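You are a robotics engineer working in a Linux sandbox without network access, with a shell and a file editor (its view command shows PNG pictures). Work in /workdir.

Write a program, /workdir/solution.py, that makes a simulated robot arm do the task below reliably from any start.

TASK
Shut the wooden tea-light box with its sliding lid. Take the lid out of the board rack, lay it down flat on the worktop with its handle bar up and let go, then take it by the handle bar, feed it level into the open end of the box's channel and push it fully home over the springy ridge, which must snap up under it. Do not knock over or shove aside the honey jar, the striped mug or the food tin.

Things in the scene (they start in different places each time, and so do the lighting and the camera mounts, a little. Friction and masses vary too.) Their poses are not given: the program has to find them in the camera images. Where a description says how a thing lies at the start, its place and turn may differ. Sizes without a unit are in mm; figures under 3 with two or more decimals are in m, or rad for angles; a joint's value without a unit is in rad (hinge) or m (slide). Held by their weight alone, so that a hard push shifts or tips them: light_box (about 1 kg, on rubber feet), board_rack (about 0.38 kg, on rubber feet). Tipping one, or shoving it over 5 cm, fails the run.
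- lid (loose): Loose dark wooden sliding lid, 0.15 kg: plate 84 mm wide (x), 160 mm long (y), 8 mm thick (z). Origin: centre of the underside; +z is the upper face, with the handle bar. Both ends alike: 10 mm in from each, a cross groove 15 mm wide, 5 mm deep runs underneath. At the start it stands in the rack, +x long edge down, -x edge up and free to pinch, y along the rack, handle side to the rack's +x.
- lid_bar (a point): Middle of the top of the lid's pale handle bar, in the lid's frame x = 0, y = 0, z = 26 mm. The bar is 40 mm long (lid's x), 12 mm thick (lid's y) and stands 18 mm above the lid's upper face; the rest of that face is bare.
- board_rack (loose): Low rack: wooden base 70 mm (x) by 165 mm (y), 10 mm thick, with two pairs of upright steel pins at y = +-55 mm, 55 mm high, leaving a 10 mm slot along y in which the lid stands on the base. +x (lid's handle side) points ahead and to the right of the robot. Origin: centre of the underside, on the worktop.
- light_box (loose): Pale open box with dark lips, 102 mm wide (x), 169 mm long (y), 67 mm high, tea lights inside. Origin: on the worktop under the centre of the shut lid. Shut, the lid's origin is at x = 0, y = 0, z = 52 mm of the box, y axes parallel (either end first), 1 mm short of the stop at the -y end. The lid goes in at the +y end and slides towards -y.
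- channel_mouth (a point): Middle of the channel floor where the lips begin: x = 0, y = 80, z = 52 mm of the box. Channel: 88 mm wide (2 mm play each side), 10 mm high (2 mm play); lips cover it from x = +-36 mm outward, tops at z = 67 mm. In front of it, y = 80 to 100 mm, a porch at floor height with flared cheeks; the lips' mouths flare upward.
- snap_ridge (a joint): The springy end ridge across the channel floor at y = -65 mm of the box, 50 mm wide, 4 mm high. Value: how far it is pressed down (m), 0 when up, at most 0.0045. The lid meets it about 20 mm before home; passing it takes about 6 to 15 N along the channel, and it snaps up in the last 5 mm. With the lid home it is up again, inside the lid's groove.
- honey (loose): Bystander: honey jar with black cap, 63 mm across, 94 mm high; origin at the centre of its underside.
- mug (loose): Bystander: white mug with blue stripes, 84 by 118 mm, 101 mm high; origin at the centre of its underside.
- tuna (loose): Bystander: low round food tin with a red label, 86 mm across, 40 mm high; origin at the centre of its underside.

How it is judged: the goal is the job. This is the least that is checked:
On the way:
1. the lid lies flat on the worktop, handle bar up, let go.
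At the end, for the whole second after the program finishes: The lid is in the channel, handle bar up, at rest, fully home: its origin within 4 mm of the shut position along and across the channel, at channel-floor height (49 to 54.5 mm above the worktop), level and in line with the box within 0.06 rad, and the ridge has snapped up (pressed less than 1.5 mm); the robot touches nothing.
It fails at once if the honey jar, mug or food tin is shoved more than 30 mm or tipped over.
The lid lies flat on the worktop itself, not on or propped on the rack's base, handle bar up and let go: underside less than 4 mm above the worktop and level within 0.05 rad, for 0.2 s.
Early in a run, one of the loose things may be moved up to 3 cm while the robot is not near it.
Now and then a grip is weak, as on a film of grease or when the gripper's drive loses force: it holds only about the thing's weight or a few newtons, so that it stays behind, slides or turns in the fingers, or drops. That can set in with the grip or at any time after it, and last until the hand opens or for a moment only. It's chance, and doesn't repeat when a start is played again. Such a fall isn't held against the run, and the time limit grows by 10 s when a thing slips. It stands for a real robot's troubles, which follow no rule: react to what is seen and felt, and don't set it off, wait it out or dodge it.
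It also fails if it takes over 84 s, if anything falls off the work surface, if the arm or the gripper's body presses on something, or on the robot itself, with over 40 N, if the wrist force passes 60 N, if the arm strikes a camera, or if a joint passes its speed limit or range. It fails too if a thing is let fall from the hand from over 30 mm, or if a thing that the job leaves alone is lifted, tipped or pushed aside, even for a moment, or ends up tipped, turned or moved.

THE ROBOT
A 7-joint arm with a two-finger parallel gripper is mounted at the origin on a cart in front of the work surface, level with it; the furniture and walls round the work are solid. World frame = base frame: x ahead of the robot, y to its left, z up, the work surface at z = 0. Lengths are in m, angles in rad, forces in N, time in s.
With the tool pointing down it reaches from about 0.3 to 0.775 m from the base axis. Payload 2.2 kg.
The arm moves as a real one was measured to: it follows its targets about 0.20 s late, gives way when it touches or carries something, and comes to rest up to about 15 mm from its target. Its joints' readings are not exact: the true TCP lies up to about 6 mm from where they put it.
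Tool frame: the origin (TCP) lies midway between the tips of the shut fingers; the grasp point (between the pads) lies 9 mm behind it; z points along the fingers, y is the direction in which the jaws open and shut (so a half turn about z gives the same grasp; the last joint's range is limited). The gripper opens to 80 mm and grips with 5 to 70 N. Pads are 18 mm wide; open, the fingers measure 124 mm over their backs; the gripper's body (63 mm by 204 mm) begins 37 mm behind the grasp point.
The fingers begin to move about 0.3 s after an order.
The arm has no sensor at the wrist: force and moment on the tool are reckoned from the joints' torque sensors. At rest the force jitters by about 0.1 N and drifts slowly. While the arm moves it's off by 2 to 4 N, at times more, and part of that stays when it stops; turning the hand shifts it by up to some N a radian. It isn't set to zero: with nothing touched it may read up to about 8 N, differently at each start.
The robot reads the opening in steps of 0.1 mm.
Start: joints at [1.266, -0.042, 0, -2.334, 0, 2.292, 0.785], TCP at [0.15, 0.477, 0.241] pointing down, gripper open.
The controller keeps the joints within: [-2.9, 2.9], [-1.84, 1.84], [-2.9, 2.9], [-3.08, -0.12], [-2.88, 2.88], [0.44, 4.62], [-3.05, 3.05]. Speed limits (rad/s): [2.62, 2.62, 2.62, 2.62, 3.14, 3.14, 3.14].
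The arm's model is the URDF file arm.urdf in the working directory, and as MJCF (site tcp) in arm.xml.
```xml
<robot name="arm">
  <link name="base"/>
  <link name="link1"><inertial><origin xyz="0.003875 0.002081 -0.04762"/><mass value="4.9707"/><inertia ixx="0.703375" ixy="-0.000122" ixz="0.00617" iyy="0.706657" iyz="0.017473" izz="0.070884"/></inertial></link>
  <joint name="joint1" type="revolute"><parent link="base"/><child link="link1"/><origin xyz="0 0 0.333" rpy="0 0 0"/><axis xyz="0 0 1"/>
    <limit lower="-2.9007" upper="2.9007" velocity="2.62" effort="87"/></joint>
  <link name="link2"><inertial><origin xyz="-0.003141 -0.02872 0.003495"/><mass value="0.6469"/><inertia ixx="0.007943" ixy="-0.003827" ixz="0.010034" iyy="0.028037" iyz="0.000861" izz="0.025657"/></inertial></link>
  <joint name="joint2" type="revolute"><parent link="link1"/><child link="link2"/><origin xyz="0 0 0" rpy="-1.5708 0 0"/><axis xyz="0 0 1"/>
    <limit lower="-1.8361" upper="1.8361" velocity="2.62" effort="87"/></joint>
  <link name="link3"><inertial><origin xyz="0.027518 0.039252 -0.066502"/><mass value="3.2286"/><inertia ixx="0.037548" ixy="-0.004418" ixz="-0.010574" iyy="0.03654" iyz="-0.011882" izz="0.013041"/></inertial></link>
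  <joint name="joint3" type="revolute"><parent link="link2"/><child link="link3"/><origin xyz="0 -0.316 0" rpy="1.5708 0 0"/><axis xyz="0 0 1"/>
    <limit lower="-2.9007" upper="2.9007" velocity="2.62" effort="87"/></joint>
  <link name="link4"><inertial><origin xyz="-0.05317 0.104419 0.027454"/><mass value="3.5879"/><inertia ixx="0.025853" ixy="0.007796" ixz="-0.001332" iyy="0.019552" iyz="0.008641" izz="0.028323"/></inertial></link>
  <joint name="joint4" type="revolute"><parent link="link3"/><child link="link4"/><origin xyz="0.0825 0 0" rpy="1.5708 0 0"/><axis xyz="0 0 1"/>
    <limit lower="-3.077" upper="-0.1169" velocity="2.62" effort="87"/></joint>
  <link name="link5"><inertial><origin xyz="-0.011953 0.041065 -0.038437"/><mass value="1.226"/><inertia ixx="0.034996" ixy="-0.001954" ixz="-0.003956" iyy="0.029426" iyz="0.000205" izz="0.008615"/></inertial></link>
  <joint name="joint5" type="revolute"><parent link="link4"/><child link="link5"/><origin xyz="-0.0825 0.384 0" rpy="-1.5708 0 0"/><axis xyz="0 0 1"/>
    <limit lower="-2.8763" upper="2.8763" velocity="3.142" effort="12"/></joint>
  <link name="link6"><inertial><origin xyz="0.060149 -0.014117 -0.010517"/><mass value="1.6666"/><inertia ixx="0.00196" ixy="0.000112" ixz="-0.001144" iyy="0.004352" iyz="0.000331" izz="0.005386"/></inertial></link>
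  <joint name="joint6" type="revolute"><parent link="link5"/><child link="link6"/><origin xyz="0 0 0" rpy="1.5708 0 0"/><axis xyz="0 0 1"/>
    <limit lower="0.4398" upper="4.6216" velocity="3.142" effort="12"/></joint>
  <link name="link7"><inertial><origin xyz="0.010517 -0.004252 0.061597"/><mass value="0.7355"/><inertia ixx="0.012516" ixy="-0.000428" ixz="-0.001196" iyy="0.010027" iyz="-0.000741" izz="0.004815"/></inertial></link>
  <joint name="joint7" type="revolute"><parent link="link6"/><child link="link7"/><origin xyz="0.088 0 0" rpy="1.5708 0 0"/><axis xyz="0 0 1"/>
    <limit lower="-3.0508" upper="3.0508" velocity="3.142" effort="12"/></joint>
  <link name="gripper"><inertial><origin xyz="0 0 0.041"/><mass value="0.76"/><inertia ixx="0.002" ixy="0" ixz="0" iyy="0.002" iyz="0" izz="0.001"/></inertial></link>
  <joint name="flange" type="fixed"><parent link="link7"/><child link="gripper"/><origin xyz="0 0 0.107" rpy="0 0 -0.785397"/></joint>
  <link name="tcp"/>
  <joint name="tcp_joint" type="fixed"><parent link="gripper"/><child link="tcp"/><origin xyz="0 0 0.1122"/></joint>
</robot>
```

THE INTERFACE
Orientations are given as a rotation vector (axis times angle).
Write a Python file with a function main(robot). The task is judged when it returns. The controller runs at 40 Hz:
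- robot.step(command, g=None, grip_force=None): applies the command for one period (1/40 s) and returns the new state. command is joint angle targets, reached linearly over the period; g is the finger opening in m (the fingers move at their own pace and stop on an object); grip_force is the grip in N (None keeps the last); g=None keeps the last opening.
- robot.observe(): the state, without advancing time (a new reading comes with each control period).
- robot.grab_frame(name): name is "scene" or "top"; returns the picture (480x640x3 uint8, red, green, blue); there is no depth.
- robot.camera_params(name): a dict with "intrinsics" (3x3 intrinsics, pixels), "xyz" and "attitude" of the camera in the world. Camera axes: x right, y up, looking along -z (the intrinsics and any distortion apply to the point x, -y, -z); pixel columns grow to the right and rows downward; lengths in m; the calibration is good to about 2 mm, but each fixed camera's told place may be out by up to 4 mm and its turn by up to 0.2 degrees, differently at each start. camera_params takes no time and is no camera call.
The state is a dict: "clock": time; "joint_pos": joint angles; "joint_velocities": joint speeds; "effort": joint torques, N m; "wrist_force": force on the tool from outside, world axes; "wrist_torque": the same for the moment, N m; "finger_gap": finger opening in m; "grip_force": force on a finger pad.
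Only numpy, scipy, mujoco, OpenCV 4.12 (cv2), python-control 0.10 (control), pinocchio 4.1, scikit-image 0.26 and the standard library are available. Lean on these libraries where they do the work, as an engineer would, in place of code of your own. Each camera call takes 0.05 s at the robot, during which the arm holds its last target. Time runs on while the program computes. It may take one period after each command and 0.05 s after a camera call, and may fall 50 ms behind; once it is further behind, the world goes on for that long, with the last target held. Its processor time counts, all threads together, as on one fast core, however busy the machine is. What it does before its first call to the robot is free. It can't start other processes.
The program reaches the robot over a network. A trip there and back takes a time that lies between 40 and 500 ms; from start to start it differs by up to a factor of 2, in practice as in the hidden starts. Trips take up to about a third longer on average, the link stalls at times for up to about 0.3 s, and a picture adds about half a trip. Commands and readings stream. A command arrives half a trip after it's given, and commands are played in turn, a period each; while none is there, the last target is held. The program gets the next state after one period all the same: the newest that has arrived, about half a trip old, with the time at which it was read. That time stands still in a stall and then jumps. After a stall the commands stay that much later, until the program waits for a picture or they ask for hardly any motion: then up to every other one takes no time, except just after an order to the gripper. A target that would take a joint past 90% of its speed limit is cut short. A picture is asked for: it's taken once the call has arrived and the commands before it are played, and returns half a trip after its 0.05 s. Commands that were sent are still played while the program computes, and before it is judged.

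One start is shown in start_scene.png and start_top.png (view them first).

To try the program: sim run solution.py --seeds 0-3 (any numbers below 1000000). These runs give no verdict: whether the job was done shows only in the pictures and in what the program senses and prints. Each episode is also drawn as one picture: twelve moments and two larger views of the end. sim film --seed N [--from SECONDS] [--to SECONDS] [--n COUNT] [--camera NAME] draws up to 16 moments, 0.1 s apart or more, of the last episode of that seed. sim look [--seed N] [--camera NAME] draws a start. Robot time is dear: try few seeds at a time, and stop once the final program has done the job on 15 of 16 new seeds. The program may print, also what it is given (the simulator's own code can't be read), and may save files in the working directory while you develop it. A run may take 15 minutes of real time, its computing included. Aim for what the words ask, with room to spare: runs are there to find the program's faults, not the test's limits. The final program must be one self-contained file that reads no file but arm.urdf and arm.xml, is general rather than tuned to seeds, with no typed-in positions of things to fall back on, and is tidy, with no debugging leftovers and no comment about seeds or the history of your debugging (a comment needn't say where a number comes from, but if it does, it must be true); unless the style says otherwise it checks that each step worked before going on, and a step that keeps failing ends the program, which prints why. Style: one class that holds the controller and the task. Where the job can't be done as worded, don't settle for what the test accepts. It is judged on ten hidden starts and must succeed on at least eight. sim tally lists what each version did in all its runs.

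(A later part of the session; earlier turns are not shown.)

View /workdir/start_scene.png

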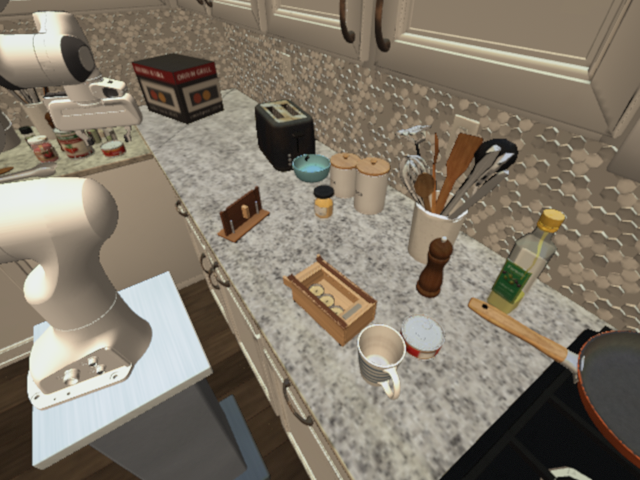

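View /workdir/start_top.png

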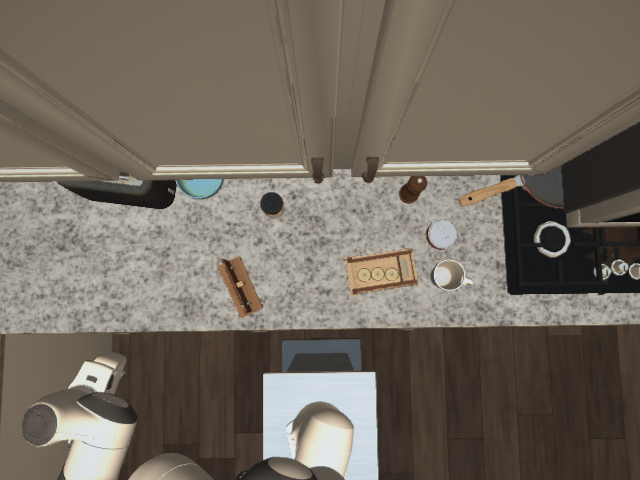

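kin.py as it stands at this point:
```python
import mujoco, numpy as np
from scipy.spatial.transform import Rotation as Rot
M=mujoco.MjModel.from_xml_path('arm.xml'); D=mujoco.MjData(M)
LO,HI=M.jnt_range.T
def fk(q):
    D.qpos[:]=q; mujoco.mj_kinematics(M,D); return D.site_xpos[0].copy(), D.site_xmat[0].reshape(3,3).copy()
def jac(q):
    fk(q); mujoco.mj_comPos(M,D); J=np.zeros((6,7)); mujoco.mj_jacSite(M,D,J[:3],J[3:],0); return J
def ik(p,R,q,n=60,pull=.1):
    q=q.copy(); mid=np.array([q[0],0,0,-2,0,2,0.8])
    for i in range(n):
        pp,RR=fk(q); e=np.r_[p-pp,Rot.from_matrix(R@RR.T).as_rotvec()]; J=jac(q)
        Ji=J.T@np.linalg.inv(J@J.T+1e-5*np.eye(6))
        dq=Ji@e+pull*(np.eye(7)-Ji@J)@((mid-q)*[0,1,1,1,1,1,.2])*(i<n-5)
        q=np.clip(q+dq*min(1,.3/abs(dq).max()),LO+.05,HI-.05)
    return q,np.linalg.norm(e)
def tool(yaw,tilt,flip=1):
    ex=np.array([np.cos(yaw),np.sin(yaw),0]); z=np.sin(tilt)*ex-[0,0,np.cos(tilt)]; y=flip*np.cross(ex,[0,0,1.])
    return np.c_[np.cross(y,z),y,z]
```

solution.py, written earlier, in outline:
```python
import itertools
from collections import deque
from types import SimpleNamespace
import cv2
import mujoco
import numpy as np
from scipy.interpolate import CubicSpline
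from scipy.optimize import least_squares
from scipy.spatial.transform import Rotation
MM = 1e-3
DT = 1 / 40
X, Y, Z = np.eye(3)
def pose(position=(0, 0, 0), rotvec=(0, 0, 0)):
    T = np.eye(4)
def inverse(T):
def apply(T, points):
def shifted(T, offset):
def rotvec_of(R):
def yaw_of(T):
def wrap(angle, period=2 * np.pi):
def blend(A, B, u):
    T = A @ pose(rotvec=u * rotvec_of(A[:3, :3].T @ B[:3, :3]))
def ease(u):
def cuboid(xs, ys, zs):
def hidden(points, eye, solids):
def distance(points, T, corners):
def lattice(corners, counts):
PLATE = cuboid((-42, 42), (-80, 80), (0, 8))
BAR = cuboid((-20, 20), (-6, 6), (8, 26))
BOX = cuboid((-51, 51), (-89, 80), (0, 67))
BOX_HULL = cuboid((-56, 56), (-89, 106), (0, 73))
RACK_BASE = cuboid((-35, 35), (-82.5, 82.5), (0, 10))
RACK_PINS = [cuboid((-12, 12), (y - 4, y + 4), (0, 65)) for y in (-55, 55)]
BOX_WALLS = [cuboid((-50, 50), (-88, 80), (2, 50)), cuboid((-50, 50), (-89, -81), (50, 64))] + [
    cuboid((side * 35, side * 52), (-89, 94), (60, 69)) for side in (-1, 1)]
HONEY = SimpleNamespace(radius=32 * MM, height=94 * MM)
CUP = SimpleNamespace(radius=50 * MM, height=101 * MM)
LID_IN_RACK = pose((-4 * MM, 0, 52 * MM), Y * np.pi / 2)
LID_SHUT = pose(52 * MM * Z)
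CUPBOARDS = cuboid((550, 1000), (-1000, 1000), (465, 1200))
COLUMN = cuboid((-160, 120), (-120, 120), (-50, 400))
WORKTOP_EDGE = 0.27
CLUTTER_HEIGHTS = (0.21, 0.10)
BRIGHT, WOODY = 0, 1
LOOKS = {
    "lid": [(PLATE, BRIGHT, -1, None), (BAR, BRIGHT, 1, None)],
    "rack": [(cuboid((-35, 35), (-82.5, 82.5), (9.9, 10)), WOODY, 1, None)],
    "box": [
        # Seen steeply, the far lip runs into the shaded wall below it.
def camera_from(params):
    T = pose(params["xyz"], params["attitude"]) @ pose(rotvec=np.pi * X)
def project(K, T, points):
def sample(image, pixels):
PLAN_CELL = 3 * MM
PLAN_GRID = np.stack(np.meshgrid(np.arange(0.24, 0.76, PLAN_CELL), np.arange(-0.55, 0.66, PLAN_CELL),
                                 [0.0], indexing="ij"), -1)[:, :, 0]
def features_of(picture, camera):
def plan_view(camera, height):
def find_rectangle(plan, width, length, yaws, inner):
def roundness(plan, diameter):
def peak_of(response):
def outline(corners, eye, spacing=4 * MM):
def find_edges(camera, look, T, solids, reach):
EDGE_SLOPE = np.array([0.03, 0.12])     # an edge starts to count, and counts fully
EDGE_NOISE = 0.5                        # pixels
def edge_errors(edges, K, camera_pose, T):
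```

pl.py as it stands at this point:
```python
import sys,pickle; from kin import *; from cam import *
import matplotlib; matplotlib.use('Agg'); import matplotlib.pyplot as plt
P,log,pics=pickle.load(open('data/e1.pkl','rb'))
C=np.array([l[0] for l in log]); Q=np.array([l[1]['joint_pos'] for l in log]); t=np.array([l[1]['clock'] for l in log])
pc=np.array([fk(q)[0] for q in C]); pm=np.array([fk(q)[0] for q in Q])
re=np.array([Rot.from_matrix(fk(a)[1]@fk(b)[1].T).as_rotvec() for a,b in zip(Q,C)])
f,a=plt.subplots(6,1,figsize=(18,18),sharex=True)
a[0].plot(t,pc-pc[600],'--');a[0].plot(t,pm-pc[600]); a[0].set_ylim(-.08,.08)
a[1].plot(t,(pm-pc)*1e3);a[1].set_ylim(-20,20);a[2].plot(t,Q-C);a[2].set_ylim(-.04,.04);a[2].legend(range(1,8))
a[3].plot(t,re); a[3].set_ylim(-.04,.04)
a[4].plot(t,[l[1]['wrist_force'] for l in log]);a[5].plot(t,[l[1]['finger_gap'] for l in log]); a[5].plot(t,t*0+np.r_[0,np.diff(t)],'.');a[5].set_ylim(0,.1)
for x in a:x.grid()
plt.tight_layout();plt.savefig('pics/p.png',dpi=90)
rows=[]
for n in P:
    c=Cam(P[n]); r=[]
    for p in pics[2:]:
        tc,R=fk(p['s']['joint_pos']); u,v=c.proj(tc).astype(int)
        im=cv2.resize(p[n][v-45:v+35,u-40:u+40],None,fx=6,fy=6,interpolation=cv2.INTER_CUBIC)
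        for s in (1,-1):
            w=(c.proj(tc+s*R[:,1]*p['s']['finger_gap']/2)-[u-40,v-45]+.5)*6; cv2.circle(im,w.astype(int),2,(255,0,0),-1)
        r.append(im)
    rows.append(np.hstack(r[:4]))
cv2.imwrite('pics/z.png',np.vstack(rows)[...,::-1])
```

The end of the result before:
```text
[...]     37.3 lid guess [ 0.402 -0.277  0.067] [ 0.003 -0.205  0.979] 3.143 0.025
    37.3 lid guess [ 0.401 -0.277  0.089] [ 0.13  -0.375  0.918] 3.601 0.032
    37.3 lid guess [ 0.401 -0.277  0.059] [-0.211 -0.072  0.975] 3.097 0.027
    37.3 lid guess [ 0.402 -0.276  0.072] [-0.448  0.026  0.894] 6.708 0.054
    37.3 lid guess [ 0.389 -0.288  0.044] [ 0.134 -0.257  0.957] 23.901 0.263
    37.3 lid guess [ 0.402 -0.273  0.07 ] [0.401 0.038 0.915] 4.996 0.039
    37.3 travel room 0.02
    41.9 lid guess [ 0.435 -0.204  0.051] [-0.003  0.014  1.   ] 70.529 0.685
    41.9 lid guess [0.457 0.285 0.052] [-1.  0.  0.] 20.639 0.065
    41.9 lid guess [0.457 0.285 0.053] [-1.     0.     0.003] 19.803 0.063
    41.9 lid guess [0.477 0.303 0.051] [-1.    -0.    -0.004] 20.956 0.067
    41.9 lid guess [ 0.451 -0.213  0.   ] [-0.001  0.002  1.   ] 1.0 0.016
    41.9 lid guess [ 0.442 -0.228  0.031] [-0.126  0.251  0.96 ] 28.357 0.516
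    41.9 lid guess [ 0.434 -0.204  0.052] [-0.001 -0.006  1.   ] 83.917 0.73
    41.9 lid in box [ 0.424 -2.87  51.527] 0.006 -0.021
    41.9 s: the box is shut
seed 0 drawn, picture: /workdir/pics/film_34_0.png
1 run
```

```bash
cd /workdir; cat > pl.py <<'E'
import sys,pickle; from kin import *
import matplotlib; matplotlib.use('Agg'); import matplotlib.pyplot as plt
log,pics=pickle.load(open(f'data/run{sys.argv[1]}.pkl','rb'))
C=np.array([l[1] for l in log]); Q=np.array([l[2]['joint_pos'] for l in log]); t=np.array([l[2]['clock'] for l in log])
pc=np.array([fk(q)[0] for q in C]); pm=np.array([fk(q)[0] for q in Q]); E=[]
for k in range(len(t)):
    j=min(range(max(k-10,0),max(k-2,1)),key=lambda j:np.linalg.norm(C[j]-Q[k])); E.append(np.r_[pm[k]-pc[j],Rot.from_matrix(fk(Q[k])[1]@fk(C[j])[1].T).as_rotvec()]*1e3)
E=np.array(E); m=(t>float(sys.argv[2]))&(t<float(sys.argv[3])) if len(sys.argv)>2 else t>0
f,a=plt.subplots(5,1,figsize=(18,14),sharex=True); t=t[m]
a[0].plot(t,(pc-pm[m][-1])[m],'--');a[0].plot(t,(pm-pm[m][-1])[m])
a[1].plot(t,E[m,:3]);a[1].set_ylim(-8,8);a[2].plot(t,E[m,3:]);a[2].set_ylim(-25,25)
F=np.array([l[2]['wrist_force'] for l in log])[m]
a[3].plot(t,F-F[0]); a[3].plot(t,np.array([np.linalg.norm(l[3]) for l in log])[m],'k--');a[4].plot(t,np.array([(l[2]['finger_gap']*1e3,l[2]['grip_force']) for l in log])[m])
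for x in a:x.grid()
plt.tight_layout();plt.savefig('pics/p.png',dpi=90)
E
cat > vw.py <<'E'
import sys,pickle; from solution import *
log,pics=pickle.load(open(f'data/run{sys.argv[1]}.pkl','rb')); rows={'top':[],'scene':[]}
idx=eval(sys.argv[2]) if len(sys.argv)>2 else range(len(pics)//2)[-8:]
for k in idx:
  for n,im,st,i in pics[2*k:2*k+2]:
    nx=pics[2*k+2][3] if 2*k+2<len(pics) else i
    import kin; c=kin.fk(st['joint_pos'])[0] if i['held'] is not None or i['lid'] is None else i['lid'][:3,3]
    sz=55; u,v=np.clip(project(i['K'],i['cam'],c).astype(int),sz,[640-sz,480-sz])
    o=cv2.resize(im[v-sz:v+sz,u-sz:u+sz],None,fx=4,fy=4,interpolation=cv2.INTER_CUBIC); cv2.putText(o,'%d: %.1f'%(k,st['clock']),(5,20),0,.6,(0,0,255),2); rows[n].append(o)
R=[]
for a in range(0,len(rows['top']),4):
    for n in rows: r=rows[n][a:a+4]; R.append(np.hstack(r+[r[0]*0]*(4-len(r))))
cv2.imwrite('pics/z.png',np.vstack(R)[...,::-1])
E
python pl.py 0; python vw.py 0 "range(1,9)"
```

View /workdir/pics/p.png

View /workdir/pics/z.png

View /workdir/pics/film_34_0.png

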